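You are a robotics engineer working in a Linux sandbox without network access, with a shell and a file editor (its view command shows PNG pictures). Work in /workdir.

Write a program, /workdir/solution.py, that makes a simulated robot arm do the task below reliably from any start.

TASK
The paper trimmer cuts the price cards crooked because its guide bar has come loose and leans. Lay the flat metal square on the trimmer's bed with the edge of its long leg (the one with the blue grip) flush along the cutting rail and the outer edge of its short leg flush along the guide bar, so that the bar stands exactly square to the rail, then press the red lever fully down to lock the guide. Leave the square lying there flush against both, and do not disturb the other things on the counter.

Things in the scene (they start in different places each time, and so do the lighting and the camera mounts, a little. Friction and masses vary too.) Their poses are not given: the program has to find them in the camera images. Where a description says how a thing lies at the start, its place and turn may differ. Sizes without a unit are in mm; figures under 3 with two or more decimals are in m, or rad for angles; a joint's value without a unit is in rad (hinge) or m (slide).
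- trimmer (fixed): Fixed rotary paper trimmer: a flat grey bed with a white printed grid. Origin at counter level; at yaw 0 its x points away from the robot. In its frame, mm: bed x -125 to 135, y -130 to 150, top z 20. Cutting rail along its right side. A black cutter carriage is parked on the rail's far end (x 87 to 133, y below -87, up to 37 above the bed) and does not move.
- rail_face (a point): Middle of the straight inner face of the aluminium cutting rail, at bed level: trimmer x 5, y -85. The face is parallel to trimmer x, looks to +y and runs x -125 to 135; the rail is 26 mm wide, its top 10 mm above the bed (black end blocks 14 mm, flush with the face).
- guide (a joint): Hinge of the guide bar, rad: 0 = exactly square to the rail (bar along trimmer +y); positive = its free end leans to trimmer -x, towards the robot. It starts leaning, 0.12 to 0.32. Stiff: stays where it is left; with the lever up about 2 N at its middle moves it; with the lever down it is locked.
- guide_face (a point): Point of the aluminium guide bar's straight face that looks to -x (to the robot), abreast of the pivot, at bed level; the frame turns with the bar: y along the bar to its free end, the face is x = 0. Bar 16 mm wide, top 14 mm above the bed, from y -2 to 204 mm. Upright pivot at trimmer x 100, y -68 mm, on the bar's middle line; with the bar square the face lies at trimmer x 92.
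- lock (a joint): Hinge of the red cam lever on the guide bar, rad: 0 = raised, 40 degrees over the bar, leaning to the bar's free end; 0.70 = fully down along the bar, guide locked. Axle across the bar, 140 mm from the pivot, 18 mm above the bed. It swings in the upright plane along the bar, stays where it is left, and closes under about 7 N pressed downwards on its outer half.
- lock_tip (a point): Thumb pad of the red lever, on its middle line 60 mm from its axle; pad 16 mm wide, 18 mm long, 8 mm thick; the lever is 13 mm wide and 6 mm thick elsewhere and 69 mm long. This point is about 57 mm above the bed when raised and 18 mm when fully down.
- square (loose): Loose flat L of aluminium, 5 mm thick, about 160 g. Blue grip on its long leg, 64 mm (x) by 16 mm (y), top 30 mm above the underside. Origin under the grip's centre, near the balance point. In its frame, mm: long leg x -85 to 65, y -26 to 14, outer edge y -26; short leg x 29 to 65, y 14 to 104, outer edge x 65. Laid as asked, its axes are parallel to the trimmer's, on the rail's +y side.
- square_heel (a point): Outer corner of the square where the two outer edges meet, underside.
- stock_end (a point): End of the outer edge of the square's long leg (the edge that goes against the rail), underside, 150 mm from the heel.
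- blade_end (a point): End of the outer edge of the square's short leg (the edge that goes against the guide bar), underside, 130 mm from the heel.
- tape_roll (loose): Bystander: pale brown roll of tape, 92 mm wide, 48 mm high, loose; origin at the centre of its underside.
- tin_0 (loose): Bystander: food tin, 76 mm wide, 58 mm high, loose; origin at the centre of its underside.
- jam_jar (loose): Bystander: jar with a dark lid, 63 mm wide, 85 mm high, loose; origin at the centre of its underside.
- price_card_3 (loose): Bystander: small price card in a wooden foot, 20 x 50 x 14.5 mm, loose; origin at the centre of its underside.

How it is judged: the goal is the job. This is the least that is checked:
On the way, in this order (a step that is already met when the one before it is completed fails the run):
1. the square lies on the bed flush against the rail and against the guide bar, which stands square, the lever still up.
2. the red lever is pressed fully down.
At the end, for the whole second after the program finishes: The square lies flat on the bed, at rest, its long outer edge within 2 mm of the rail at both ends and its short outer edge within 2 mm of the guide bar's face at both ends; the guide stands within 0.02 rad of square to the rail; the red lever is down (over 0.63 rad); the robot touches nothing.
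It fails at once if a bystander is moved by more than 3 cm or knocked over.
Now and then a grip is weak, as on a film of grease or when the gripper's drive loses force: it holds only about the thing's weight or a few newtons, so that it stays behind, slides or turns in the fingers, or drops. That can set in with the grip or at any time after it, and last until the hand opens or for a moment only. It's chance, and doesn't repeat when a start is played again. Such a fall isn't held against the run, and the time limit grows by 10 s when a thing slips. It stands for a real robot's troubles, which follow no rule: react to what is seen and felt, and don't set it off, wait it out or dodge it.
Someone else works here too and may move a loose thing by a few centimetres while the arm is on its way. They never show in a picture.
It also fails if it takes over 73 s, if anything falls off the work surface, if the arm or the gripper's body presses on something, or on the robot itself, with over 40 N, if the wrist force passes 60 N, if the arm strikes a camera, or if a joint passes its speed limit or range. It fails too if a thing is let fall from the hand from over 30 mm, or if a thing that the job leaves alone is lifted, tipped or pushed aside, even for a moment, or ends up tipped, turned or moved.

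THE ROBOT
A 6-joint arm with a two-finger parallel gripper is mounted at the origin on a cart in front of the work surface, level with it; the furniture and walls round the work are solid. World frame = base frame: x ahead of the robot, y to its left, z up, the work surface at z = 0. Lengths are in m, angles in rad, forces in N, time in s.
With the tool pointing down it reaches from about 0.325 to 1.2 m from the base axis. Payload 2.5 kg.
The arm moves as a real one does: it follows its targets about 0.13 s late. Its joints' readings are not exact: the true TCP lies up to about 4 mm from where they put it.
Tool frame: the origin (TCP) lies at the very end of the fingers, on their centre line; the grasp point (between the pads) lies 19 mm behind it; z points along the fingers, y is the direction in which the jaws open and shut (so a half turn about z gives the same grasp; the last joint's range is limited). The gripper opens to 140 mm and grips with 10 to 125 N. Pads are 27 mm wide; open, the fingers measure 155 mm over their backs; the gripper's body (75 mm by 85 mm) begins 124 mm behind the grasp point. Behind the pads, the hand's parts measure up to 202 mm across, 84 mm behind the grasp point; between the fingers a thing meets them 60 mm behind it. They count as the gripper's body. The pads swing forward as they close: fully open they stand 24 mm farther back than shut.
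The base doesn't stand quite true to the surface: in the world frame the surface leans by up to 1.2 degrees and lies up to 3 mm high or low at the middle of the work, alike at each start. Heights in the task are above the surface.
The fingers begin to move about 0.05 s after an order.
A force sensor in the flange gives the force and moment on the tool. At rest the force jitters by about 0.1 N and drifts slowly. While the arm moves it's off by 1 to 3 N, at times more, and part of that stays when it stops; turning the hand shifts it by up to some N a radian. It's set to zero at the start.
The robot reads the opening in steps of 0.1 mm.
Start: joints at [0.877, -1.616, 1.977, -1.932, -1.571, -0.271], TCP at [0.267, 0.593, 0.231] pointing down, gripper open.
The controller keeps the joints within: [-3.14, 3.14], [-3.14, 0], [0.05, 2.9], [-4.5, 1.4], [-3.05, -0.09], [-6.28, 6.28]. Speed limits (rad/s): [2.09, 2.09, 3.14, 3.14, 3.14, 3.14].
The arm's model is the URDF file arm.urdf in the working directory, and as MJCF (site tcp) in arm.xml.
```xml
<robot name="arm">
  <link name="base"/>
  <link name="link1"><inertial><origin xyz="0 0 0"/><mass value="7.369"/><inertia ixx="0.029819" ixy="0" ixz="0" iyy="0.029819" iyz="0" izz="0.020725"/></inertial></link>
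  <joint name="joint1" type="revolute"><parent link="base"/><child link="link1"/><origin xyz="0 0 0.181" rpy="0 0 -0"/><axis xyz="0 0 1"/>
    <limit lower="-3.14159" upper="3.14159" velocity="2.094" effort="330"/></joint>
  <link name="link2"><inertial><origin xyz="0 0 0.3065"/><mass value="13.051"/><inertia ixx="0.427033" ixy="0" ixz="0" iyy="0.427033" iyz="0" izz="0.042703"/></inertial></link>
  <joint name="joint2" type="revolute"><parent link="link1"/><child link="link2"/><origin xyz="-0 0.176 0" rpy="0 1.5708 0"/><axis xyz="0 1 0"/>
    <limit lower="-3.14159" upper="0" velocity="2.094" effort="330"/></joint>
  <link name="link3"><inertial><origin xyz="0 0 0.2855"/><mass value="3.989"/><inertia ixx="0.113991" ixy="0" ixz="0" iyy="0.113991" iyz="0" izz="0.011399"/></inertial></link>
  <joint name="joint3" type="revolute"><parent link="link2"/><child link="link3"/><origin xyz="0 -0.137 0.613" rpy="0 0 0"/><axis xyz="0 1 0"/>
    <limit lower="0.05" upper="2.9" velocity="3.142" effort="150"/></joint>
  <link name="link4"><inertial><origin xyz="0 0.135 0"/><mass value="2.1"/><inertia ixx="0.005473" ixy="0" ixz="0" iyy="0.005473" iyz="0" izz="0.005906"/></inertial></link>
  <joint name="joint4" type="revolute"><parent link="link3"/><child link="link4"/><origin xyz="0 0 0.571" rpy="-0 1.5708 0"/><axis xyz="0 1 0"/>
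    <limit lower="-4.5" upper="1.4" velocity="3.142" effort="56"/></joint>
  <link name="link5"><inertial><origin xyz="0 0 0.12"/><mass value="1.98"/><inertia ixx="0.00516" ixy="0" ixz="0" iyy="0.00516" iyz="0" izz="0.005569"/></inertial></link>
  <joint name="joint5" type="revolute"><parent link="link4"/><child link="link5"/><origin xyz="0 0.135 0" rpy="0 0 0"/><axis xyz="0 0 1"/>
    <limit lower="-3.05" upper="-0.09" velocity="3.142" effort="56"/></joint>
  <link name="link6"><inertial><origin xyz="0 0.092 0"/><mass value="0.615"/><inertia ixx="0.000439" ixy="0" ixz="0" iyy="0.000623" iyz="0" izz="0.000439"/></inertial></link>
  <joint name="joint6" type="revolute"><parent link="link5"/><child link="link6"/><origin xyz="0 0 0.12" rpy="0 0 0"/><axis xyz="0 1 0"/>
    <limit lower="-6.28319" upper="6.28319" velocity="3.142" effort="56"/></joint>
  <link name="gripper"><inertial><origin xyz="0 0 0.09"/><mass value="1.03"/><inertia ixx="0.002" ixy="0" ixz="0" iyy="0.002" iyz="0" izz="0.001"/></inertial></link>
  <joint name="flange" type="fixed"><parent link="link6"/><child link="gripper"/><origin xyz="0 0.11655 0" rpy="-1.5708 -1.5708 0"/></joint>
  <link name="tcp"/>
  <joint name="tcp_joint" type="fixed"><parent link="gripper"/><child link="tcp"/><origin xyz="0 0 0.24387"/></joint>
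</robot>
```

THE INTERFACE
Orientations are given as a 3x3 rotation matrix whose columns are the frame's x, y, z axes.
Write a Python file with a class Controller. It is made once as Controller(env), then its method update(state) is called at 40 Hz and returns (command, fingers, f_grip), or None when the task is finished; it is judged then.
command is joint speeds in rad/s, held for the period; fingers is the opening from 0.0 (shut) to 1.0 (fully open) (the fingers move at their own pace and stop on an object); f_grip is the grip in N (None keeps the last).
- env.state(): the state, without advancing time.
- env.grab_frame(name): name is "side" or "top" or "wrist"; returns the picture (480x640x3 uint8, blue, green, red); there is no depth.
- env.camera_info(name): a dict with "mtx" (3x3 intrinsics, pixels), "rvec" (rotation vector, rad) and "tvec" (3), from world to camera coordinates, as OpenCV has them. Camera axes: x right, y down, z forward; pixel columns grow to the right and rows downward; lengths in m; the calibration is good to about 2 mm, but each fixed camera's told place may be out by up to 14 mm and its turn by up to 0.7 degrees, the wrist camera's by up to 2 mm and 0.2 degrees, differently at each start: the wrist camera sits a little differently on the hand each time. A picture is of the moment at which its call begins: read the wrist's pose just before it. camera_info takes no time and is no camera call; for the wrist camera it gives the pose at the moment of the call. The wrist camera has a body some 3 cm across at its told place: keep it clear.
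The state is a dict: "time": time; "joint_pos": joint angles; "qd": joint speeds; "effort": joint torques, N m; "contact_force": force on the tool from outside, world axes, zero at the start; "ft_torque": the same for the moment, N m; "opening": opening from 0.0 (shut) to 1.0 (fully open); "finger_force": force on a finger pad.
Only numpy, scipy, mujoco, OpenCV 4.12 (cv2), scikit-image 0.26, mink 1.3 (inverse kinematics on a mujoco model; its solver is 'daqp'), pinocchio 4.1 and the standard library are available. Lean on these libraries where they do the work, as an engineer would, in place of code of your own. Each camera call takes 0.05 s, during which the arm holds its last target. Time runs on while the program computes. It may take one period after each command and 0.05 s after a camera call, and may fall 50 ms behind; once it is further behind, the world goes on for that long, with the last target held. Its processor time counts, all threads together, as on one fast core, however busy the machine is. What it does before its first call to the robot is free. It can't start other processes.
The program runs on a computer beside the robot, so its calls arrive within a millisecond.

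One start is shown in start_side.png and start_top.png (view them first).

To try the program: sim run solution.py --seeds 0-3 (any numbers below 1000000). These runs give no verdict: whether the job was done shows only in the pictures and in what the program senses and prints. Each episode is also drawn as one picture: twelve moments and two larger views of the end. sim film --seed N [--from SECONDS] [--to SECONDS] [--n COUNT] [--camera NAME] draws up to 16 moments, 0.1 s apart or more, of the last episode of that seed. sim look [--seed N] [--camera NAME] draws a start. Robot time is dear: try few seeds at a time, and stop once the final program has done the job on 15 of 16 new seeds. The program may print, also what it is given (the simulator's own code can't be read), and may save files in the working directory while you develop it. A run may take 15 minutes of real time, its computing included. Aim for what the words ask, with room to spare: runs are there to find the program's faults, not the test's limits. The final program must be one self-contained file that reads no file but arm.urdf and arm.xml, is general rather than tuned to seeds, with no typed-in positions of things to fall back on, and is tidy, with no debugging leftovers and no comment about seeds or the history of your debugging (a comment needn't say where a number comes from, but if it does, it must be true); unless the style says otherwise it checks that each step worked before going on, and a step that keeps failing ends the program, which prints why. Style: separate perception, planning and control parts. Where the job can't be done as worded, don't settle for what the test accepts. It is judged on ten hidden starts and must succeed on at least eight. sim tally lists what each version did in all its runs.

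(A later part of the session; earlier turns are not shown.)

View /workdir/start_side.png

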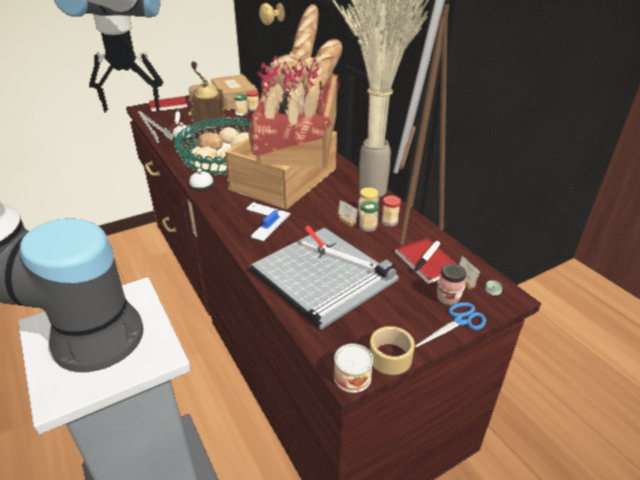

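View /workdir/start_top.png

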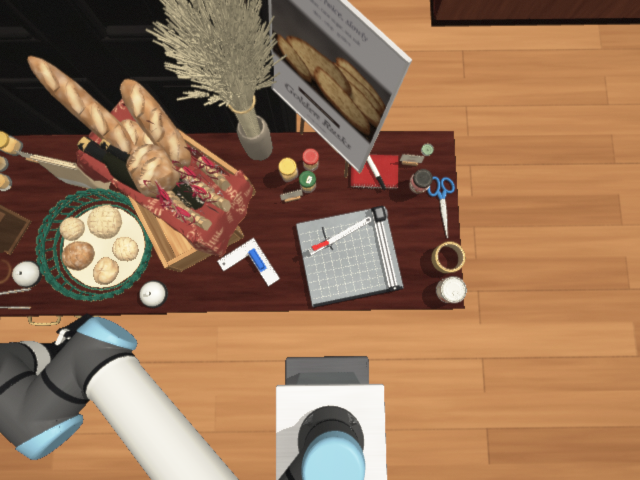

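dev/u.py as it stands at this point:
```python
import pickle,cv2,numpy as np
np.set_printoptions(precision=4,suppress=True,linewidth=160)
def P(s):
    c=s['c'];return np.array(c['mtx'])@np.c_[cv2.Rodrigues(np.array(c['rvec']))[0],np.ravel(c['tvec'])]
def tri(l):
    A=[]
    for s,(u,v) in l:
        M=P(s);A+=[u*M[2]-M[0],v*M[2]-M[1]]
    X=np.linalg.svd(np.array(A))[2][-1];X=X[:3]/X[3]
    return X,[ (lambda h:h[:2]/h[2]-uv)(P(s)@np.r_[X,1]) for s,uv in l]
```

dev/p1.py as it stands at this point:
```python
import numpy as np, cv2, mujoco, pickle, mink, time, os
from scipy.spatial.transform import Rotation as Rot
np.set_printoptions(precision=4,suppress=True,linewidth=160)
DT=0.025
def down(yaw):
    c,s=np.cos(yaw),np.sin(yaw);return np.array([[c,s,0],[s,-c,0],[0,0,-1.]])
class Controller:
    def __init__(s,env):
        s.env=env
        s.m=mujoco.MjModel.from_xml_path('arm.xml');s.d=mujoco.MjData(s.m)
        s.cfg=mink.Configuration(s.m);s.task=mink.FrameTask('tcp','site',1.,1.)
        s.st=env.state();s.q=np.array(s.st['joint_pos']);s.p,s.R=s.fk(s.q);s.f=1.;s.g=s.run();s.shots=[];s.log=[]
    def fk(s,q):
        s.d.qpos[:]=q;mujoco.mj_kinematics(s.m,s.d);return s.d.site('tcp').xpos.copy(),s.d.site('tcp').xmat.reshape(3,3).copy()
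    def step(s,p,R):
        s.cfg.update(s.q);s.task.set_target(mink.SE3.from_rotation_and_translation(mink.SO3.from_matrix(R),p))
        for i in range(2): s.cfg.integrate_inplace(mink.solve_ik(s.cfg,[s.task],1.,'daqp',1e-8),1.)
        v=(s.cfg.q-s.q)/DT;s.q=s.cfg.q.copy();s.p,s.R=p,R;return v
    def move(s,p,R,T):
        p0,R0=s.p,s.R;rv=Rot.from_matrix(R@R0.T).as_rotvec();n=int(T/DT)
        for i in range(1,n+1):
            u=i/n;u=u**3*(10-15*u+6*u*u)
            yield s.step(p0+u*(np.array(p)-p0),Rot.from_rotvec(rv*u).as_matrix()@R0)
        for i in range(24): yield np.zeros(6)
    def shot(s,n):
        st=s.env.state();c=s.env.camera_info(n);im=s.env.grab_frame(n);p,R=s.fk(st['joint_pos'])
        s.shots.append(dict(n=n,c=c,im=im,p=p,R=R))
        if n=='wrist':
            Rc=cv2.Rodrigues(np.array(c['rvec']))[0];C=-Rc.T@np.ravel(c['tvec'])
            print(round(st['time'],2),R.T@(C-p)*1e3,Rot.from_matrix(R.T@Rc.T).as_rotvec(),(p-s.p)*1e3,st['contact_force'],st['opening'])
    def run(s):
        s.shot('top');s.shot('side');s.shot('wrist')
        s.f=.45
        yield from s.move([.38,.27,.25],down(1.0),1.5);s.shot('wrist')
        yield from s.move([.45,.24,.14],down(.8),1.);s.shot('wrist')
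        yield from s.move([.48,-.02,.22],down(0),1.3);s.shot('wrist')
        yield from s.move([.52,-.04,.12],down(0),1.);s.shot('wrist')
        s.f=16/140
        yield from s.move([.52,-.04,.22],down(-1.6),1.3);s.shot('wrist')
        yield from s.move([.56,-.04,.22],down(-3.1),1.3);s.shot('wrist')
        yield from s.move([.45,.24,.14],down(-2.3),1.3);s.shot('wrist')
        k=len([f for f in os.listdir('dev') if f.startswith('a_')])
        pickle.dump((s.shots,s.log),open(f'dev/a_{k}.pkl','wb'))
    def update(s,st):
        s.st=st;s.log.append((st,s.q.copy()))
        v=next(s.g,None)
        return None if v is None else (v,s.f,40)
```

```bash
cd /workdir; python3 -c "
import sys;sys.path.insert(0,'dev')
from u import *
S,L=pickle.load(open('dev/a_1.pkl','rb'))
print('sign',tri([(S[0],(362,168)),(S[1],(400,173))]))
print('cloth',tri([(S[0],(249,182)),(S[1],(336,122))]))
print(np.array([[l[0]['time'],l[0]['opening']] for l in L[:30:3]]).T)
"
cat > solution.py <<'E'
"""Square a paper trimmer's guide bar with a metal square, then lock the guide.

The top camera gives rough places; model edges fitted in wrist pictures give the
exact ones. The square is laid on the bed, slid along the rail until it has
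pushed the guide square, and let go; then the closed fingers press the lever.

Parts: geometry, perception, planning, control, and the job that joins them.
Poses are 4x4 matrices; lengths are in m unless multiplied by MM.
"""
from collections import namedtuple

import cv2
import mink
import mujoco
import numpy as np
from scipy.optimize import least_squares
from scipy.spatial.transform import Rotation

cv2.setNumThreads(1)

MM = 1e-3

# ------------------------------------------------------------------ geometry

BED_TOP = 20 * MM
RAIL_FACE_Y = -85 * MM
PIVOT = np.array([100, -68, 20]) * MM
BAR_HALF_WIDTH = 8 * MM
AXLE = np.array([0, 140, 18]) * MM          # in the guide's frame
LEVER_DOWN = 0.70
BED_OUTLINE = np.array([(-125, -130), (135, -130), (135, 150), (-125, 150)])    # mm
SQUARE_OUTLINE = np.array([(-85, -26), (65, -26), (65, 104), (29, 104),
                           (29, 14), (-85, 14)])                                # mm
STOCK_END, HEEL, BLADE_END = np.c_[SQUARE_OUTLINE[:3], np.zeros(3)] * MM
SEAT = np.array([PIVOT[0] - BAR_HALF_WIDTH - HEEL[0], RAIL_FACE_Y - HEEL[1], BED_TOP])


def pose(position=(0, 0, 0), rotvec=(0, 0, 0)):
    matrix = np.eye(4)
    matrix[:3, :3] = cv2.Rodrigues(np.array(rotvec, float))[0]
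    matrix[:3, 3] = position
    return matrix


def flat_pose(x, y, z, yaw=0.0):
    return pose((x, y, z), (0, 0, yaw))


def shifted(frame, world_offset):
    return pose(world_offset) @ frame


def apply(frame, points):
    return points @ frame[:3, :3].T + frame[:3, 3]


def relative(base, frame):
    return np.linalg.inv(base) @ frame


def rotvec_of(frame):
    return Rotation.from_matrix(frame[:3, :3]).as_rotvec()


def yaw_of(frame):
    return np.arctan2(frame[1, 0], frame[0, 0])


def tilt_of(frame):
    return np.arccos(np.clip(frame[2, 2], -1, 1))


def blend(start, end, share):
    """The pose a share of the way along the straight line from start to end."""
    step = relative(start, end)
    return start @ pose(share * step[:3, 3], share * rotvec_of(step))


def guide_frame(lean):
    """Guide in the trimmer's frame: origin at the pivot, y along the bar."""
    return flat_pose(*PIVOT, lean)


def lever_frame(lock):
    """Lever in the guide's frame: origin at the axle, y along the lever."""
    return pose(AXLE, (LEVER_DOWN - lock, 0, 0))


def rectangle(x0, x1, y0, y1):
    return np.array([(x0, y0), (x1, y0), (x1, y1), (x0, y1)])


def prism(outline_mm, z0, z1):
    return np.array([(x, y, z) for x, y in outline_mm for z in (z0, z1)]) * MM


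# ---------------------------------------------------------------- perception

# A mark is a short piece of a model edge. Seen from above, the quantity named
# by its kind is higher on its left than on its right; a LINE is a thin bright one.
BRIGHT, GREY, BLUE, RED, LINE = range(5)
MIN_RESPONSE = np.array([0.05, 0.15, 0.15, 0.15, 0.025])
Marks = namedtuple("Marks", "centre half kind")
Fit = namedtuple("Fit", "value support")


def edge(start, end, z, kind, length=6.0):
    """Marks of about the given length along a level edge; arguments in mm."""
    start, end = np.array([*start, z]) * MM, np.array([*end, z]) * MM
    count = max(1, round(np.linalg.norm(end - start) / (length * MM)))
    step = (end - start) / count
    centre = start + (np.arange(count)[:, None] + 0.5) * step
    return Marks(centre, np.tile(0.4 * step, (count, 1)), np.full(count, kind))


def join(*parts):
    return Marks(*(np.concatenate(field) for field in zip(*parts)))


def select(marks, keep):
    return Marks(*(field[keep] for field in marks))


def placed(frame, marks):
    return Marks(apply(frame, marks.centre), marks.half @ frame[:3, :3].T, marks.kind)


def outline(corners, z, kind, length=6.0, margin=2.0):
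    sides = []
    for a, b in zip(corners, np.roll(corners, -1, axis=0)):
        inset = margin * (b - a) / np.linalg.norm(b - a)
        sides.append(edge(a + inset, b - inset, z, kind, length))
    return join(*sides)


def dark_dot(x, y, z, radius):
    angles = -np.arange(12) * np.pi / 6
    rim = np.c_[x + radius * np.cos(angles), y + radius * np.sin(angles)]
    return outline(rim, z, BRIGHT, margin=0.0)


BED_RIM = outline(BED_OUTLINE, 20, GREY, 14, 8)
BED_PRINT = join(
    *(edge((x, -72.5), (x, 127.5), 20, LINE, 25) for x in range(-100, 76, 25)),
    *(edge((-100, y), (100, y), 20, LINE, 25) for y in range(-60, 116, 25)),
    *(edge((-105, y), (75, y), 30, BRIGHT, 12) for y in (-89.5, -101.5)),
    *(edge((75, y), (-105, y), 30, BRIGHT, 12) for y in (-94.5, -106.5)),
    dark_dot(100, -68, 35, 5))
PLATE_EDGES = outline(SQUARE_OUTLINE, 5, BRIGHT)
PLATE_DOT = dark_dot(47, 92, 5, 5)
GRIP_FOOT = outline(rectangle(-38, 38, -12, 12), 6.5, BLUE, 4)
GRIP_BODY = prism(rectangle(-32, 32, -8, 8), 7, 30)
BAR_EDGES = join(edge((8, 12), (8, 122), 14, BRIGHT), edge((-8, 122), (-8, 12), 14, BRIGHT))
LEVER_EDGES = join(edge((6.5, 14), (6.5, 48), 0, RED, 4), edge((-6.5, 48), (-6.5, 14), 0, RED, 4),
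                   edge((8, 54), (8, 66), 0, RED, 4), edge((-8, 66), (-8, 54), 0, RED, 4),
                   edge((5, 69), (-5, 69), 0, RED, 3))
SQUARE_SOLIDS = (prism(rectangle(-88, 68, -26, 17), 0, 5),
                 prism(rectangle(26, 68, 14, 107), 0, 5), GRIP_BODY)
BAR_SOLID = prism(rectangle(-11, 11, 9, 207), 0, 14)


class View:
    """One picture with its camera's pose and the colour measures used on it."""

    def __init__(self, image, info):
        self.image = image
        self.intrinsics = np.array(info["mtx"], float)
        self.from_world = pose(np.ravel(info["tvec"]), np.ravel(info["rvec"]))
        self.eye = np.linalg.inv(self.from_world)[:3, 3]
        blue, green, red = cv2.split(cv2.GaussianBlur(image.astype(np.float32), (0, 0), 0.6))
        high = np.maximum(np.maximum(blue, green), red)
        low = np.minimum(np.minimum(blue, green), red)
        self.bright = (blue + green + red) / 3
        self.grey = (low + 4) / (high + 4)
        self.blue = np.clip((blue - red) / (high + 20), 0, 1)
        self.red = np.clip((red - np.maximum(green, blue)) / (high + 20), 0, 1)
        black = ((high < 62) & (high - low < 0.2 * high + 5)).astype(np.uint8)
        black = cv2.morphologyEx(black, cv2.MORPH_OPEN, np.ones((7, 7)))
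        self.fingers = cv2.dilate(black, np.ones((9, 9)))

    def project(self, points):
        pixels = apply(self.from_world, points) @ self.intrinsics.T
        return pixels[..., :2] / pixels[..., 2:]

    def on_plane(self, pixels, plane):
        """Where the pixels' rays meet z = 0 of the frame `plane`, in that frame."""
        to_image = self.intrinsics @ (self.from_world @ plane)[:3, [0, 1, 3]]
        points = np.asarray(pixels, float).reshape(-1, 1, 2)
        return cv2.perspectiveTransform(points, np.linalg.inv(to_image))[:, 0]

    def cover(self, solids):
        """Mask of what the fingers and the given convex solids hide."""
        mask = self.fingers.copy()
        for corners in solids:
            hull = cv2.convexHull(np.round(self.project(corners)).astype(np.int32))
            cv2.fillConvexPoly(mask, hull, 1)
        return mask

    @staticmethod
    def sample(channel, pixels, outside=0):
        flat = pixels.reshape(len(pixels), -1, 2).astype(np.float32)
        values = cv2.remap(channel, flat, None, cv2.INTER_LINEAR, borderValue=outside)
        return values.reshape(pixels.shape[:-1])

    def search(self, marks, reach, hidden):
        """Look for each mark within `reach` pixels across itself.

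        Returns which marks are in sight, which were found, where, and their normals.
        """
        centre = self.project(marks.centre)
        half = self.project(marks.centre + marks.half) - centre
        normal = np.c_[-half[:, 1], half[:, 0]] / np.linalg.norm(half, axis=1)[:, None]
        offsets = np.arange(-reach - 2, reach + 2.1, 0.5)
        strip = centre[:, None] + np.linspace(-1, 1, 7)[:, None] * half[:, None]
        grid = strip[:, :, None] + offsets[:, None] * normal[:, None, None]
        size = np.array(self.bright.shape[::-1])
        in_sight = (~self.sample(hidden, strip, outside=1).any(axis=1)
                    & ((centre > reach + 3) & (centre < size - reach - 4)).all(axis=1))

        response = np.zeros((len(centre), len(offsets) - 8))
        channels = (self.bright, self.grey, self.blue, self.red, self.bright)
        for kind in np.unique(marks.kind):
            rows = marks.kind == kind
            profile = self.sample(channels[kind], grid[rows]).mean(axis=1)
            if kind == LINE:
                value = profile[:, 4:-4] - np.maximum(profile[:, :-8], profile[:, 8:])
            else:
                value = profile[:, 2:-6] - profile[:, 6:-2]
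            if kind in (BRIGHT, LINE):
                value = value / (profile.max(axis=1, keepdims=True) + 10)
            response[rows] = value / MIN_RESPONSE[kind]
        response[self.sample(self.fingers, grid[:, 3, 4:-4]) > 0] = 0

        peak = response.argmax(axis=1)
        rows, inner = np.arange(len(peak)), np.clip(peak, 1, response.shape[1] - 2)
        before, at, after = (response[rows, inner + k] for k in (-1, 0, 1))
        fraction = np.clip(0.5 * (after - before) / np.maximum(2 * at - before - after, 1e-6), -1, 1)
        shift = offsets[4:-4][inner] + 0.5 * fraction
        found = in_sight & (peak == inner) & (at > 1)
        return in_sight, found, centre + shift[:, None] * normal, normal


def fit_marks(view, model, start, spread, reaches, hidden):
    """Fit the parameters of `model` (parameters -> marks in the world) to a picture.

    `spread` is each parameter's prior deviation about `start`. The support is the
    share of the marks in sight that lie on an edge of the picture afterwards.
    """
    start, spread = np.array(start, float), np.array(spread, float)
    scaled = np.zeros(len(start))
    for reach in reaches:
        in_sight, found, pixels, normal = view.search(model(start + scaled * spread), reach, hidden)
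        if found.sum() < 8:
            return Fit(start, 0.0)

        def misses(trial):
            centre = model(start + trial * spread).centre[found]
            return ((view.project(centre) - pixels[found]) * normal[found]).sum(axis=1)

        scaled = least_squares(lambda trial: np.r_[misses(trial), 0.3 * trial], scaled,
                               loss="cauchy", f_scale=max(0.4, reach / 5), max_nfev=8,
                               ftol=1e-3).x
    return Fit(start + scaled * spread, np.sum(np.abs(misses(scaled)) < 1) / max(in_sight.sum(), 25))


def fit_rigid(view, marks, guess, spread, reaches, hidden):
    """Fit a body's pose; `spread` is for x, y, z and the turns about them."""
    def moved(step):
        return guess @ pose(step[:3], step[3:])

    fit = fit_marks(view, lambda step: placed(moved(step), marks), np.zeros(6), spread,
                    reaches, hidden)
    return Fit(moved(fit.value), fit.support)


def match_shape(view, layers, z, area, yaws, cell):
    """Best place of a flat shape at height z within area (x0, x1, y0, y1).

    Each layer is (evidence image, [(outline in mm, border in mm, weight), ...]).
    """
    x0, x1, y0, y1 = area
    radius = max(np.linalg.norm(corners, axis=1).max() + border
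                 for _, shapes in layers for corners, border, _ in shapes) * MM
    half = int(radius / cell) + 1
    xs, ys = (np.arange(a - half * cell, b + half * cell, cell) for a, b in ((x0, x1), (y0, y1)))
    pixels = view.project(np.dstack([*np.meshgrid(xs, ys), np.full((len(ys), len(xs)), z)]))
    maps = [view.sample(evidence.astype(np.float32), pixels) for evidence, _ in layers]
    best = Fit(None, -np.inf)
    for yaw in yaws:
        turn = flat_pose(0, 0, 0, yaw)[:2, :2]
        score, total = 0, 0
        for seen, (_, shapes) in zip(maps, layers):
            template = np.zeros((2 * half + 1,) * 2, np.float32)
            for corners, border, weight in shapes:
                polygon = [np.round((corners @ turn.T * MM / cell + half) * 16).astype(np.int32)]
                cv2.polylines(template, polygon, True, -weight,
                              max(1, int(2 * border * MM / cell)), shift=4)
                cv2.fillPoly(template, polygon, weight, shift=4)
            score = score + cv2.matchTemplate(seen, template, cv2.TM_CCORR)
            total += np.abs(template).sum()
        _, peak, _, (col, row) = cv2.minMaxLoc(score / total)
        if peak > best.support:
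            best = Fit(flat_pose(xs[col + half], ys[row + half], 0, yaw), peak)
    return best


def grey_evidence(view):
    return np.where(view.fingers > 0, 0, np.where(view.grey > 0.7, 1, -1))


def spot_trimmer(view, area, yaws, cell):
    return match_shape(view, [(grey_evidence(view), [(BED_OUTLINE, 20, 1)])],
                       BED_TOP, area, yaws, cell)


def spot_square(view, area):
    """Rough pose of the square on the counter: a pale L round a blue patch."""
    blue = view.blue > 0.25
    pale = np.where(blue | ((view.grey > 0.65) & (view.bright > 90)), 1, -1)
    layers = [(pale, [(SQUARE_OUTLINE, 10, 1)]),
              (blue, [(rectangle(-38, 38, -12, 12), 0, 3)])]
    return match_shape(view, layers, 8 * MM, area, np.radians(np.arange(0, 360, 8)), 5 * MM)


def survey_trimmer(view, rough):
    """Full pose of the trimmer from a wrist picture and a pose good to some cm."""
    x, y = rough[:2, 3]
    spot = spot_trimmer(view, (x - 0.05, x + 0.05, y - 0.05, y + 0.05),
                        yaw_of(rough) + np.radians(np.arange(-4, 4.1, 1)), 2.5 * MM)
    spread = [0.01, 0.01, 0.004, 0.015, 0.015, 0.03]
    rim = fit_rigid(view, BED_RIM, spot.value, np.multiply(spread, [1, 1, 0.3, 0.1, 0.1, 1]),
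                    (8, 4), view.fingers)
    return fit_rigid(view, BED_PRINT, rim.value, spread, (5, 3, 2), view.fingers)


def refit_trimmer(view, trimmer, lean, square):
    """The trimmer as this picture shows it, its known tilt kept."""
    solids = [apply(square, corners) for corners in SQUARE_SOLIDS]
    solids.append(apply(trimmer @ guide_frame(lean), BAR_SOLID))
    return fit_rigid(view, BED_PRINT, trimmer, [2 * MM, 2 * MM, MM, 3e-4, 3e-4, 0.01],
                     (6, 3, 2), view.cover(solids))


def fit_guide(view, trimmer, lock):
    """Guide and lever angles, starting from the lever angle that is expected."""
    def model(angles):
        guide = trimmer @ guide_frame(angles[0])
        return join(placed(guide, BAR_EDGES), placed(guide @ lever_frame(angles[1]), LEVER_EDGES))

    leans = np.arange(-0.25, 0.5, 0.005)
    spine = apply(lever_frame(lock), np.c_[np.zeros(12), np.linspace(10, 64, 12), np.zeros(12)] * MM)
    sweep = np.array([apply(trimmer @ guide_frame(lean), spine) for lean in leans])
    redness = np.convolve(view.sample(view.red, view.project(sweep)).mean(axis=1), np.ones(11), "same")
    return fit_marks(view, model, [leans[redness.argmax()], lock], [0.03, 0.2], (7, 4, 2),
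                     view.fingers)


def square_marks(view, square):
    """The square's marks that neither its side walls nor its grip confuse in this view."""
    ray = apply(np.linalg.inv(square), view.eye) - PLATE_EDGES.centre
    outward = np.cross(PLATE_EDGES.half, (0, 0, 1))
    facing = (ray * outward).sum(axis=1) / np.linalg.norm(outward, axis=1) / ray[:, 2]
    pixels = view.project(apply(square, GRIP_FOOT.centre))
    grip = cv2.convexHull(view.project(apply(square, GRIP_BODY)).astype(np.float32))
    clear = np.array([cv2.pointPolygonTest(grip, (u, v), True) < -1.5 for u, v in pixels])
    return join(select(PLATE_EDGES, facing < 0.15), PLATE_DOT, select(GRIP_FOOT, clear))


def fit_square(view, guess):
    """Pose of the square near `guess`; the guess's tilt is kept unless the picture denies it."""
    marks = square_marks(view, guess)
    level_spread = [0.01, 0.01, 0.005, 1e-5, 1e-5, 0.1]
    level = fit_rigid(view, marks, guess, level_spread, (12, 6, 3, 2), view.fingers)
    free = fit_rigid(view, marks, level.value, [0.01, 0.01, 0.01, 0.2, 0.2, 0.1],
                     (10, 5, 3, 2), view.fingers)
    tilted = tilt_of(relative(guess, free.value)) > np.radians(2.5)
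    return free if tilted and free.support > level.support + 0.03 else level


def find_square(view, trimmer, near):
    """Pose of the square, lying any way up to a slant, whose grip is nearest to `near`."""
    count, labels, stats, centres = cv2.connectedComponentsWithStats((view.blue > 0.25).astype(np.uint8))
    grips = []
    for label in range(1, count):
        if stats[label, cv2.CC_STAT_AREA] < 400:
            continue
        points = view.on_plane(np.argwhere(labels == label)[:, ::-1], trimmer @ pose((0, 0, 0.025)))
        variance, axes = np.linalg.eigh(np.cov(points.T))
        width, length = np.sqrt(12 * variance)
        if 0.045 < length < 0.1 and 0.015 < width < 0.045:
            distance = np.linalg.norm(points.mean(axis=0) - relative(trimmer, near)[:2, 3])
            grips.append((distance, label, np.arctan2(axes[1, 1], axes[0, 1])))
    best = Fit(near, 0.0)
    if not grips:
        return best
    _, label, axis = min(grips)
    for yaw in (axis, axis + np.pi):
        x, y = view.on_plane(centres[label], trimmer @ pose((0, 0, 0.025)))[0]
        for rest in resting_poses(x, y, yaw):
            guess = trimmer @ rest
            x_seen, y_seen = view.on_plane(centres[label], guess @ pose((0, 0, 0.014)))[0]
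            fit = fit_square(view, guess @ pose((x_seen, y_seen, 0)))
            best = max(best, fit, key=lambda candidate: candidate.support)
            if best.support > 0.85:
                return best
    return best


def resting_poses(x, y, yaw):
    """Ways the square can rest at a place in the trimmer's frame: flat, or across the bed's edge."""
    low, high = BED_OUTLINE[0] * MM, BED_OUTLINE[2] * MM
    beyond = np.r_[low - (x, y), (x, y) - high]
    side = beyond.argmax()
    poses = [flat_pose(x, y, BED_TOP if beyond[side] < 0 else 0.0, yaw)]
    if -0.02 < beyond[side] < 0.09:
        outward = np.array([(-1, 0, 0), (0, -1, 0), (1, 0, 0), (0, 1, 0)])[side]
        for slant in (0.15, 0.3):
            z = np.clip(BED_TOP - slant * beyond[side], 0.004, 0.024)
            poses.append(pose((x, y, z), slant * np.cross((0, 0, 1), outward)) @ flat_pose(0, 0, 0, yaw))
    return poses


# ------------------------------------------------------------------ planning

# The hand leans back from the heel: its body keeps clear of tall things beyond
# the square, and its camera stands right over the grip.
HAND_LEAN = np.radians(15)
POINT_DOWN = pose(rotvec=(np.pi, 0, 0))
GRASP = pose((4 * MM, 0, 14.5 * MM), (0, -HAND_LEAN, 0)) @ POINT_DOWN
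CARRY_HEIGHT = BED_TOP + 24 * MM
HOVER = 4 * MM
WORK_AREA = (0.3, 0.9, -0.5, 0.6)


def viewpoint(frame, x, y, z):
    """Hand pose that looks straight down on a frame from the given offset."""
    return frame @ pose((x, y, z)) @ GRASP


def levelled(trimmer, square):
    """The square's pose laid parallel to the counter."""
    local = relative(trimmer, square)
    return trimmer @ flat_pose(*local[:3, 3], yaw_of(local))


def gaps(local, lean):
    """Gaps to the rail (stock end, heel) and the guide (heel, blade end) of a square on the trimmer."""
    ends = apply(local, np.array([STOCK_END, HEEL, BLADE_END]))
    at_guide = apply(np.linalg.inv(guide_frame(lean)), ends[1:])
    return np.r_[ends[:2, 1] - RAIL_FACE_Y, -BAR_HALF_WIDTH - at_guide[:, 0]]


def is_seated(local, lean, gap_limit, lean_limit):
    return (np.abs(gaps(local, lean)).max() < gap_limit and abs(lean) < lean_limit
            and abs(local[2, 3] - BED_TOP) < 3 * MM and tilt_of(local) < 0.03)


def staging_pose(lean):
    """Square just above the bed, parallel to the rail and clear of it and of the leaning guide."""
    reach = (SEAT[1] + BLADE_END[1] + 8 * MM - PIVOT[1]) * np.tan(max(lean, 0))
    return flat_pose(SEAT[0] - reach - 8 * MM, SEAT[1] + 7 * MM, BED_TOP + HOVER)


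def lies_in_corner(local):
    """Whether the square lies on the bed so near its seat that it need not be carried."""
    return (abs(local[2, 3] - BED_TOP) < 3 * MM and tilt_of(local) < 0.03
            and abs(yaw_of(local)) < 0.2 and local[1, 3] < SEAT[1] + 0.04)


def lever_clearance(start, end, lean):
    """Least level distance between the moving square and the raised lever."""
    lever = apply(guide_frame(lean), np.c_[np.zeros(8), np.linspace(0.13, 0.204, 8), np.zeros(8)])
    plate = SQUARE_OUTLINE.astype(np.float32)
    return MM * min(-cv2.pointPolygonTest(plate, (x / MM, y / MM), True)
                    for share in np.linspace(0, 1, 25)
                    for x, y, _ in apply(np.linalg.inv(blend(start, end, share)), lever))


def carry_route(start, lean):
    """Poses of the lifted square in the trimmer's frame: low round the lever if it can, else over it."""
    goal = staging_pose(lean)
    goal[2, 3] = CARRY_HEIGHT
    abreast = min(start[1, 3], 0.12)
    routes = [[goal]] + [[flat_pose(x, abreast, CARRY_HEIGHT), goal]
                         for x in np.arange(goal[0, 3], -0.1, -0.01)]
    for route in routes:
        if all(lever_clearance(a, b, lean) > 22 * MM for a, b in zip([start] + route, route)):
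            return route
    return [shifted(frame, (0, 0, 0.055)) for frame in (start, goal)] + [goal]


def press_pose(trimmer, lean, lock, lift=0.0):
    """Upright hand with its fingertips on the end of the lever's pad."""
    guide = trimmer @ guide_frame(lean)
    pad = apply(lever_frame(lock), np.array([0, 66, 4]) * MM)
    return guide @ pose(pad + (0, -2 * MM, lift)) @ POINT_DOWN


# ------------------------------------------------------------------- control

PERIOD = 0.025
SPEED_LIMITS = np.array([2.09, 2.09, 3.14, 3.14, 3.14, 3.14])
JOINT_LOW = np.array([-3.14, -3.14, 0.05, -4.5, -3.05, -6.28])
JOINT_HIGH = np.array([3.14, 0.0, 2.9, 1.4, -0.09, 6.28])
FULL_OPENING = 140 * MM
GRIP_FORCE = 60.0
BUMP_FORCE = 14.0


class Failure(Exception):
    """The job cannot go on."""


class Setback(Exception):
    """A step went wrong in a way that another try may put right."""


class Arm:
    """Cartesian motions as generators that yield one joint speed command per period."""

    def __init__(self, state):
        self.model = mujoco.MjModel.from_xml_path("arm.xml")
        self.commanded = mink.Configuration(self.model, np.array(state["joint_pos"]))
        self.measured = mink.Configuration(self.model)
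        self.task = mink.FrameTask("tcp", "site", position_cost=1.0, orientation_cost=1.0)
        self.state = state
        self.force = np.array(state["contact_force"], float)
        self.opening = FULL_OPENING
        self.holding = False
        self.target = self.tcp()

    def sense(self, state):
        self.state = state
        self.force += 0.6 * (state["contact_force"] - self.force)

    def tcp(self):
        self.measured.update(np.array(self.state["joint_pos"]))
        return self.measured.get_transform_frame_to_world("tcp", "site").as_matrix()

    def gap(self):
        return self.state["opening"] * FULL_OPENING

    def step(self, target):
        """One period towards a pose."""
        if self.holding and self.gap() < 11 * MM:
            self.holding = False
            raise Setback("the square slipped out of the fingers")
        self.target = target
        before = self.commanded.q.copy()
        self.task.set_target(mink.SE3.from_matrix(target))
        for _ in range(2):
            velocity = mink.solve_ik(self.commanded, [self.task], 1.0, "daqp", damping=1e-6)
            self.commanded.integrate_inplace(velocity, 1.0)
        change = np.clip(self.commanded.q, JOINT_LOW + 0.02, JOINT_HIGH - 0.02) - before
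        change /= max(1.0, np.max(np.abs(change) / (0.75 * SPEED_LIMITS * PERIOD)))
        self.commanded.update(before + change)
        yield change / PERIOD

    def wait(self, seconds):
        for _ in range(round(seconds / PERIOD)):
            yield from self.step(self.target)

    def settle(self):
        for _ in range(20):
            if np.abs(self.commanded.q - self.state["joint_pos"]).max() < 2e-4:
                break
            yield from self.step(self.target)

    def halt(self):
        """Stop where the arm is now, giving up the way it lags behind its target."""
        yield from self.step(self.tcp())
        yield from self.wait(0.1)

    def follow(self, path, seconds, limit=BUMP_FORCE):
        """Run smoothly along path(0..1); a sudden force over `limit` is a setback."""
        steps = max(8, int(np.ceil(seconds / PERIOD)))
        usual = self.force.copy()
        for phase in np.arange(1, steps + 1) / steps:
            yield from self.step(path(0.5 - 0.5 * np.cos(np.pi * phase)))
            if np.linalg.norm(self.force - usual) > limit:
                yield from self.halt()
                raise Setback("the hand met something on its way")
            usual += 0.03 * (self.force - usual)

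    def move(self, goal, speed=0.25, limit=BUMP_FORCE):
        """Straight move at a mean speed."""
        start = self.target
        step = relative(start, goal)
        distance = np.linalg.norm(step[:3, 3])
        seconds = max(distance / speed, np.linalg.norm(rotvec_of(step)) / 0.9, 2.2 * np.sqrt(distance))
        yield from self.follow(lambda share: blend(start, goal, share), seconds, limit)

    def tare(self):
        """The force reading at rest, whose offset shifts with every motion."""
        yield from self.settle()
        readings = []
        for _ in range(4):
            yield from self.step(self.target)
            readings.append(self.state["contact_force"])
        return np.mean(readings, axis=0)

    def probe(self, direction, distance, speed, threshold, zero=None):
        """Creep along a direction until it is resisted; returns whether it was."""
        if zero is None:
            zero = yield from self.tare()
        start = self.target
        for travel in np.arange(0, distance, speed * PERIOD):
            yield from self.step(shifted(start, travel * direction))
            load = self.force - zero
            if -load @ direction > threshold or np.linalg.norm(load) > threshold + BUMP_FORCE:
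                reached = (self.tcp()[:3, 3] - start[:3, 3]) @ direction
                yield from self.step(shifted(start, reached * direction))
                return True
        return False

    def set_fingers(self, opening):
        """Open or close, and wait until the fingers stand still."""
        self.opening = opening
        yield from self.wait(0.15)
        for _ in range(20):
            before = self.gap()
            yield from self.wait(0.075)
            if abs(self.gap() - before) < 0.25 * MM:
                break


# ----------------------------------------------------------------------- job

APPROACH_OPENING = 48 * MM
RELEASE_OPENING = 30 * MM
MIN_SUPPORT = 0.5
TRIES = 5


class Job:
    """The steps of the task, each checked before the next."""

    def __init__(self, env, arm):
        self.env, self.arm = env, arm
        self.trimmer = None
        self.square = None          # last known pose
        self.in_hand = None         # the held square in the tool frame, as the camera sees it
        self.jaw_centre = 0.0       # where the camera sees the jaws' middle, along tool y
        self.lean = 0.0
        self.lock = 0.0

    def report(self, text):
        print(f"{self.arm.state['time']:5.1f} s  {text}")

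    def local(self):
        return relative(self.trimmer, self.square)

    def up(self):
        return self.trimmer[:3, 2]

    def run(self):
        yield from self.survey()
        yield from self.retry("laying the square", self.lay_square)
        yield from self.retry("locking the guide", self.lock_guide)
        if abs(self.lean) > 0.02:
            raise Failure(f"the guide is locked {self.lean:.3f} rad out of square")
        if not is_seated(self.local(), self.lean, 1.6 * MM, 0.02):
            self.report("the square has left its seat")
            yield from self.retry("laying the square again", self.lay_square)
        self.report("done: the guide is square and locked")

    def retry(self, name, step):
        for _ in range(TRIES):
            try:
                yield from step()
                return
            except Setback as setback:
                self.report(f"{name}: {setback}")
            try:
                yield from self.recover()
            except Setback as setback:
                raise Failure(f"could not get clear: {setback}") from None
        raise Failure(f"{name} failed {TRIES} times")

    def recover(self):
        """Put down whatever is held and lift the hand clear."""
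        arm = self.arm
        if self.in_hand is not None:
            self.square = arm.target @ self.in_hand
            try:
                if arm.holding:
                    yield from arm.probe(-self.up(), self.local()[2, 3] + 0.02, 0.02, 4.0)
            except Setback as setback:
                self.report(setback)
            self.square = arm.target @ self.in_hand
            yield from self.release()
        yield from arm.move(shifted(arm.target, 0.045 * self.up()), limit=2 * BUMP_FORCE)

    # Looking

    def picture(self, camera="wrist"):
        """A view, and the hand's pose when it was taken."""
        yield from self.arm.settle()
        tcp, info = self.arm.tcp(), self.env.camera_info(camera)
        return View(self.env.grab_frame(camera), info), tcp

    def survey(self):
        view, _ = yield from self.picture("top")
        rough = spot_trimmer(view, WORK_AREA, np.radians(np.arange(-42, 43, 3)), 6 * MM)
        square = spot_square(view, WORK_AREA)
        if rough.support < 0.3 or square.support < 0.3:
            raise Failure("the top camera does not show the trimmer and the square")
        self.square = square.value
        for x, y in ((-0.08, 0.0), (-0.05, -0.03), (-0.05, 0.04)):
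            yield from self.arm.move(viewpoint(rough.value, x, y, 0.2), speed=0.35, limit=2 * BUMP_FORCE)
            view, _ = yield from self.picture()
            trimmer = survey_trimmer(view, rough.value)
            guide = fit_guide(view, trimmer.value, self.lock)
            if min(trimmer.support, guide.support) > MIN_SUPPORT:
                self.trimmer, self.lean = trimmer.value, guide.value[0]
                self.report(f"trimmer found; the guide leans {self.lean:.3f} rad")
                return
        raise Failure("the wrist camera cannot make out the trimmer")

    def locate_square(self):
        self.arm.opening = APPROACH_OPENING
        for back, height in ((0.09, 0.09), (0.12, 0.17)):
            frame = levelled(self.trimmer, self.square)
            yield from self.arm.move(viewpoint(frame, -back, 0, height))
            view, _ = yield from self.picture()
            fit = find_square(view, self.trimmer, self.square)
            if fit.support > MIN_SUPPORT:
                self.square = fit.value
                return
        raise Setback("the square is not to be seen")

    def track_square(self, view):
        """Update the pose of the square that lies loose; it is sought anew if it was moved."""
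        fit = fit_square(view, self.square)
        if fit.support < 0.7:
            fit = max(fit, find_square(view, self.trimmer, self.square), key=lambda f: f.support)
        if fit.support < MIN_SUPPORT:
            raise Setback("the square is not where it was")
        self.square = fit.value

    def update_trimmer(self, view):
        fit = refit_trimmer(view, self.trimmer, self.lean, self.square)
        if fit.support > MIN_SUPPORT:
            self.trimmer = fit.value

    def check_hold(self, slack=1.0):
        """Measure the square in the hand; it is a setback if it has slid or turned there."""
        view, tcp = yield from self.picture()
        expected = tcp @ self.in_hand
        fit = fit_square(view, expected)
        if fit.support < MIN_SUPPORT:
            raise Setback("the square is not as it was gripped")
        slip = relative(expected, fit.value)
        if (np.linalg.norm(slip[:3, 3]) > slack * 2.5 * MM
                or np.linalg.norm(rotvec_of(slip)) > slack * 0.03):
            raise Setback("the square has moved in the fingers")
        self.square, self.in_hand = fit.value, relative(tcp, fit.value)
        return view

    def inspect(self):
        """Measure square, guide and lever in one picture from above the bed."""
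        self.arm.opening = 0.85 * FULL_OPENING
        for x, y in ((-0.02, 0.0), (-0.035, 0.025)):
            yield from self.arm.move(viewpoint(self.trimmer, x, y, 0.1))
            view, _ = yield from self.picture()
            self.update_trimmer(view)
            guide = max((fit_guide(view, self.trimmer, lock) for lock in (0.0, LEVER_DOWN)),
                        key=lambda fit: fit.support)
            if guide.support > MIN_SUPPORT:
                self.lean, self.lock = guide.value
                self.track_square(view)
                self.report(f"gaps {np.round(gaps(self.local(), self.lean) / MM, 1)} mm, "
                            f"guide {self.lean:.3f} rad, lever {self.lock:.2f} rad")
                return
        raise Failure("the wrist camera cannot make out the guide")

    # Handling the square

    def lay_square(self):
        yield from self.locate_square()
        yield from self.grasp()
        if lies_in_corner(self.local()):
            yield from self.lift(BED_TOP + HOVER)
        else:
            yield from self.lift(CARRY_HEIGHT)
            for waypoint in carry_route(self.local(), self.lean):
                yield from self.move_square(waypoint, speed=0.16)
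            yield from self.look_at_corner()
        yield from self.move_square(staging_pose(self.lean), speed=0.04)
        yield from self.seat()
        yield from self.release()
        yield from self.arm.move(shifted(self.arm.target, 0.03 * self.up()), speed=0.06)
        yield from self.inspect()
        if not is_seated(self.local(), self.lean, 1.3 * MM, 0.012 if self.lock < 0.5 else 0.02):
            raise Setback("the square does not lie flush against rail and guide")

    def grasp_pose(self):
        return self.square @ GRASP @ pose((0, -self.jaw_centre, 0))

    def grasp(self):
        arm = self.arm
        for _ in range(4):
            if tilt_of(self.local()) > np.radians(35):
                raise Failure("the square lies too steeply to be gripped")
            aim = self.grasp_pose()
            yield from arm.move(shifted(aim @ pose((0, 0, -0.01)), 0.022 * self.square[:3, 2]), speed=0.15)
            view, _ = yield from self.picture()
            self.track_square(view)
            if np.linalg.norm(self.grasp_pose()[:3, 3] - aim[:3, 3]) < 5 * MM:
                break
            self.report("the square has been moved")
        else:
            raise Setback("the square does not keep its place")
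        yield from arm.move(self.grasp_pose(), speed=0.03, limit=8.0)
        view, tcp = yield from self.picture()
        self.track_square(view)
        miss = relative(self.grasp_pose(), tcp)
        if np.linalg.norm(miss[:3, 3]) > 5 * MM or np.linalg.norm(rotvec_of(miss)) > 0.12:
            raise Setback("the grip is not between the fingers")
        self.in_hand = relative(tcp, self.square)
        yield from arm.set_fingers(0.0)
        if not 13 * MM < arm.gap() < 20 * MM:
            raise Setback("the fingers did not close on the grip")
        arm.holding = True

    def lift(self, height):
        was_flat = tilt_of(self.local()) < 0.03
        rise = max(height - self.local()[2, 3], 2 * MM if was_flat else 0.025)
        yield from self.arm.move(shifted(self.arm.target, rise * self.up()), speed=0.06)
        yield from self.check_hold(slack=2.0 if was_flat else 5.0)
        self.jaw_centre = apply(self.in_hand, GRASP[:3, 3])[1]

    def move_square(self, local, speed):
        yield from self.arm.move(self.trimmer @ local @ np.linalg.inv(self.in_hand), speed)
        self.square = self.trimmer @ local

    def look_at_corner(self):
        view = yield from self.check_hold()
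        self.update_trimmer(view)

    def align(self, x, rail_gap):
        """Bring the held square parallel to the rail at its present height."""
        local = self.local()
        goal = flat_pose(x, SEAT[1] + rail_gap, local[2, 3]) @ pose(
            rotvec=rotvec_of(flat_pose(0, 0, 0, -yaw_of(local)) @ local))
        yield from self.move_square(goal, speed=0.035)

    def touch(self, what, direction, distance, speed, threshold, back_off):
        if not (yield from self.arm.probe(direction, distance, speed, threshold)):
            raise Setback(f"the {what} was not felt")
        yield from self.arm.step(shifted(self.arm.target, -back_off * direction))

    def seat(self):
        """Push the guide square with the square skimming the bed, then feel for rail and guide."""
        along, across, up = self.trimmer[:3, :3].T
        yield from self.touch("bed", -up, HOVER + 6 * MM, 0.008, 4.0, 1.0 * MM)
        yield from self.look_at_corner()
        yield from self.align(self.local()[0, 3], 1.5 * MM)
        yield from self.align(SEAT[0] - 3 * MM, 1.5 * MM)
        self.lean = min(self.lean, 0.03)
        yield from self.look_at_corner()
        yield from self.align(SEAT[0] - 2.5 * MM, 1.2 * MM)
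        yield from self.touch("rail", -across, 4 * MM, 0.003, 3.5, 0.2 * MM)
        yield from self.touch("guide's pivot", along, 6 * MM, 0.003, 6.0, 0.1 * MM)
        yield from self.touch("bed", -up, 4 * MM, 0.004, 3.0, 0.1 * MM)
        self.square = self.arm.target @ self.in_hand

    def release(self):
        self.arm.holding, self.in_hand = False, None
        yield from self.arm.set_fingers(RELEASE_OPENING)

    # Pressing the lever

    def lock_guide(self):
        arm = self.arm
        start = self.lock if self.lock > 0.15 else 0.0

        def tip(lock, lift=0.0):
            return press_pose(self.trimmer, self.lean, lock, lift) @ pose((0, -self.jaw_centre, 0))

        arm.opening = 0.0
        yield from arm.move(tip(start, 0.025 + tip(0.0)[2, 3] - tip(start)[2, 3]))
        yield from arm.set_fingers(0.0)
        yield from arm.move(tip(start, 6 * MM), speed=0.05)
        zero = yield from arm.tare()
        yield from arm.move(tip(start), speed=0.015, limit=20.0)
        end = max(start, LEVER_DOWN - 0.09)
        yield from arm.follow(lambda share: tip(start + share * (end - start)), 1.8, limit=20.0)
        stopped = yield from arm.probe(-self.up(), 12 * MM, 0.005, 18.0, zero)
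        short = (arm.tcp()[:3, 3] - tip(LEVER_DOWN)[:3, 3]) @ self.up()
        self.report(f"the lever stopped the fingers {short / MM:.1f} mm above its expected end")
        yield from arm.move(shifted(arm.target, 0.06 * self.up()), speed=0.08, limit=40.0)
        yield from self.inspect()
        if not stopped or short > 4.5 * MM or self.lock < 0.58:
            raise Setback("the lever is not fully down")


class Controller:
    def __init__(self, env):
        self.arm = Arm(env.state())
        self.job = Job(env, self.arm)
        self.commands = self.job.run()

    def update(self, state):
        self.arm.sense(state)
        try:
            command = next(self.commands)
        except StopIteration:
            return None
        except (Failure, Setback) as reason:
            self.job.report(f"giving up: {reason}")
            return None
        return command, self.arm.opening / FULL_OPENING, GRIP_FORCE
E
cat > dev/tail.py <<'E'

# ---- development logging
import pickle, os, traceback, time as _t
_LOG=dict(calls=[],st=[],views=[])
_vi=View.__init__
def _init(s,image,info):
    _vi(s,image,info); s.idx=len(_LOG['views']); _LOG['views'].append((image,info,_LOG['st'][-1][0]['time']))
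View.__init__=_init
_depth=[0]
def _wrap(name):
    f=globals()[name]
    def g(view,*a):
        _depth[0]+=1;t=_t.process_time();r=f(view,*a);_depth[0]-=1
        if _depth[0]==0: _LOG['calls'].append((name,view.idx,a,tuple(r),_t.process_time()-t))
        return r
    globals()[name]=g
for _n in 'spot_trimmer spot_square survey_trimmer refit_trimmer fit_guide fit_square find_square'.split(): _wrap(_n)
_C=Controller
class Controller(_C):
    def update(s,st):
        _LOG['st'].append((st,s.arm.target.copy(),s.arm.tcp(),s.job.trimmer))
        try: r=super().update(st)
        except Exception: traceback.print_exc(); r=None
        if r is None or (st['time']>72 and not hasattr(s,'k')):
            if not hasattr(s,'k'): s.k=len([f for f in os.listdir('dev') if f.startswith('r_')])
            pickle.dump(_LOG,open(f'dev/r_{s.k}.pkl','wb'));print('log',s.k)
        return r
E
cat > dev/show.py <<'E'
import sys,pickle;sys.path.insert(0,'.')
from solution import *
np.set_printoptions(precision=1,suppress=True,linewidth=170)
def draw(im,v,m,c):
    for a,h in zip(m.centre,m.half):
        p=((v.project(np.array([a-h*.6,a+h*.6]))+.5)*2*16-8).astype(int);cv2.line(im,tuple(p[0]),tuple(p[1]),c,1,cv2.LINE_AA,4)
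L=pickle.load(open(f'dev/r_{sys.argv[1]}.pkl','rb'));V=[View(a,b) for a,b,t in L['views']]
ims=[cv2.resize(v.image,None,fx=2,fy=2,interpolation=cv2.INTER_CUBIC) for v in V];T=np.eye(4)
for n,i,a,(val,sup),dt in L['calls']:
    v=V[i]
    if n=='fit_guide':
        g=a[0]@guide_frame(val[0]);draw(ims[i],v,join(placed(g,BAR_EDGES),placed(g@lever_frame(val[1]),LEVER_EDGES)),(255,0,255));s='%.4f %.3f'%tuple(val)
    elif 'trimmer' in n:
        T=val;draw(ims[i],v,placed(val,join(BED_PRINT,BED_RIM)),(0,200,0));s=f'{val[:3,3]*1e3} {rotvec_of(val)*1e3}'
    else:
        draw(ims[i],v,placed(val,square_marks(v,val)),(0,0,255));l=relative(T,val);s=f'local {l[:3,3]*1e3} {rotvec_of(l)*1e3}'
    print(i,'%.1f'%L['views'][i][2],n,'sup %.2f'%sup,'%.2fs'%dt,s)
sel=[int(x) for x in sys.argv[2:]]
if sel:
    c=[ims[i] for i in sel]
    if len(c)>2: c=[cv2.resize(x,None,fx=.5 if len(c)>4 else .75,fy=.5 if len(c)>4 else .75,interpolation=cv2.INTER_AREA) for x in c]
    w=3 if len(c)>4 else min(2,len(c))
    while len(c)%w:c.append(c[0]*0)
    cv2.imwrite('/tmp/m.png',np.vstack([np.hstack(c[i:i+w]) for i in range(0,len(c),w)]))
E
cat > dev/off.py <<'E'
import sys,pickle,time;sys.path.insert(0,'.')
from solution import *
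np.set_printoptions(precision=4,suppress=True,linewidth=170)
for k in (0,1):
    S,L=pickle.load(open(f'dev/a_{k}.pkl','rb'));V=[View(s['im'],s['c']) for s in S]
    t=time.process_time();r=spot_trimmer(V[0],WORK_AREA,np.radians(np.arange(-42,43,3)),6*MM);q=spot_square(V[0],WORK_AREA)
    print(r.value[:3,3],yaw_of(r.value),r.support,q.value[:3,3],yaw_of(q.value),q.support,time.process_time()-t)
    for i in (5,6,7,8):
        t=time.process_time();T=survey_trimmer(V[i],r.value);g=fit_guide(V[i],T.value,0)
        print(i,T.value[:3,3],rotvec_of(T.value),T.support,g,time.process_time()-t)
    for i in (3,4,9):
        t=time.process_time();s=find_square(V[i],T.value,q.value);print(i,s.value[:3,3],rotvec_of(s.value),s.support,time.process_time()-t)
    t=time.process_time();l=relative(T.value,find_square(V[4],T.value,q.value).value);l[2,3]=CARRY_HEIGHT
    print(l[:3,3],[w[:3,3] for w in carry_route(l,.25)],time.process_time()-t)
E
python3 dev/off.py
```

```text
sign (array([ 0.7145, -0.0881,  0.2789]), [array([ 1.2085, -2.2967]), array([-2.1055,  0.5296])])
cloth (array([0.6904, 0.1829, 0.3119]), [array([ 3.3746, -7.2262]), array([-5.5555,  0.9149])])
[[0.     0.225  0.3    0.375  0.45   0.525  0.6    0.675  0.75   0.825 ]
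 [0.9998 0.971  0.8409 0.7069 0.5729 0.4557 0.4498 0.4498 0.4498 0.4498]]
[ 0.552 -0.122  0.   ] -0.2617993877991494 0.9187448024749756 [0.57  0.155 0.   ] 0.8377580409572782 0.8080713748931885 0.06143535699999991
5 [ 0.5476 -0.121   0.0004] [ 0.0017 -0.0124 -0.2297] 0.8974358974358975 Fit(value=array([0.281, 0.011]), support=np.float64(0.819672131147541)) 0.04469908399999989
6 [ 0.5468 -0.1216  0.0004] [ 0.0021 -0.0126 -0.2294] 0.9230769230769231 Fit(value=array([0.2816, 0.0103]), support=np.float64(0.7213114754098361)) 0.04249910300000015
7 [ 0.5478 -0.118   0.0006] [ 0.0005 -0.0147 -0.2296] 0.8958333333333334 Fit(value=array([ 0.2822, -0.0104]), support=np.float64(0.7868852459016393)) 0.04353292399999997
8 [ 0.5511 -0.1185  0.0006] [-0.0038 -0.0162 -0.2296] 0.9157894736842105 Fit(value=array([ 0.2859, -0.0429]), support=np.float64(0.9111111111111111)) 0.046110965000000004
3 [ 0.5683  0.1573 -0.0018] [-0.0122 -0.012   0.8956] 1.0 0.02352439900000003
4 [ 0.5672  0.156  -0.0016] [-0.0122 -0.012   0.8964] 1.0 0.024486908999999946
9 [ 0.567   0.1612 -0.0003] [-0.0122 -0.012   0.8951] 1.0 0.023622867000000047
[-0.0468  0.2709  0.044 ] [array([-0.0468,  0.2709,  0.099 ]), array([-0.0119, -0.052 ,  0.099 ]), array([-0.0119, -0.052 ,  0.044 ])] 0.05097516999999985
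[ 0.546 -0.092  0.   ] -0.20943951023931953 0.890433669090271 [0.45  0.285 0.   ] 1.2566370614359172 0.8059458136558533 0.059949215999999916
5 [ 0.5611 -0.0919 -0.0012] [ 0.0034 -0.0133 -0.1969] 0.8659217877094972 Fit(value=array([ 0.2419, -0.0238]), support=np.float64(1.0)) 0.045065345000000034
6 [ 0.5603 -0.0923 -0.0012] [ 0.0006 -0.013  -0.1968] 0.875 Fit(value=array([0.2404, 0.0033]), support=np.float64(0.7049180327868853)) 0.044125163999999995
7 [ 0.5597 -0.0902 -0.0013] [ 0.0055 -0.0148 -0.1971] 0.8449197860962567 Fit(value=array([ 0.2417, -0.0151]), support=np.float64(0.7049180327868853)) 0.04269685199999995
8 [ 0.5617 -0.0893 -0.0013] [ 0.0021 -0.0181 -0.1963] 0.848314606741573 Fit(value=array([ 0.2462, -0.094 ]), support=np.float64(0.8484848484848485)) 0.043227283000000005
3 [ 0.4589  0.2866 -0.0044] [-0.0115 -0.0158  1.2973] 1.0 0.022281627000000137
4 [ 0.458   0.2852 -0.0041] [-0.0115 -0.0158  1.2975] 1.0 0.02623600100000001
9 [0.45  0.285 0.   ] [0.     0.     1.2566] 0.0 0.001675861999999917
[-0.1748  0.3471  0.044 ] [array([-0.1748,  0.3471,  0.099 ]), array([-0.0119, -0.052 ,  0.099 ]), array([-0.0119, -0.052 ,  0.044 ])] 0.051220749000000065
```

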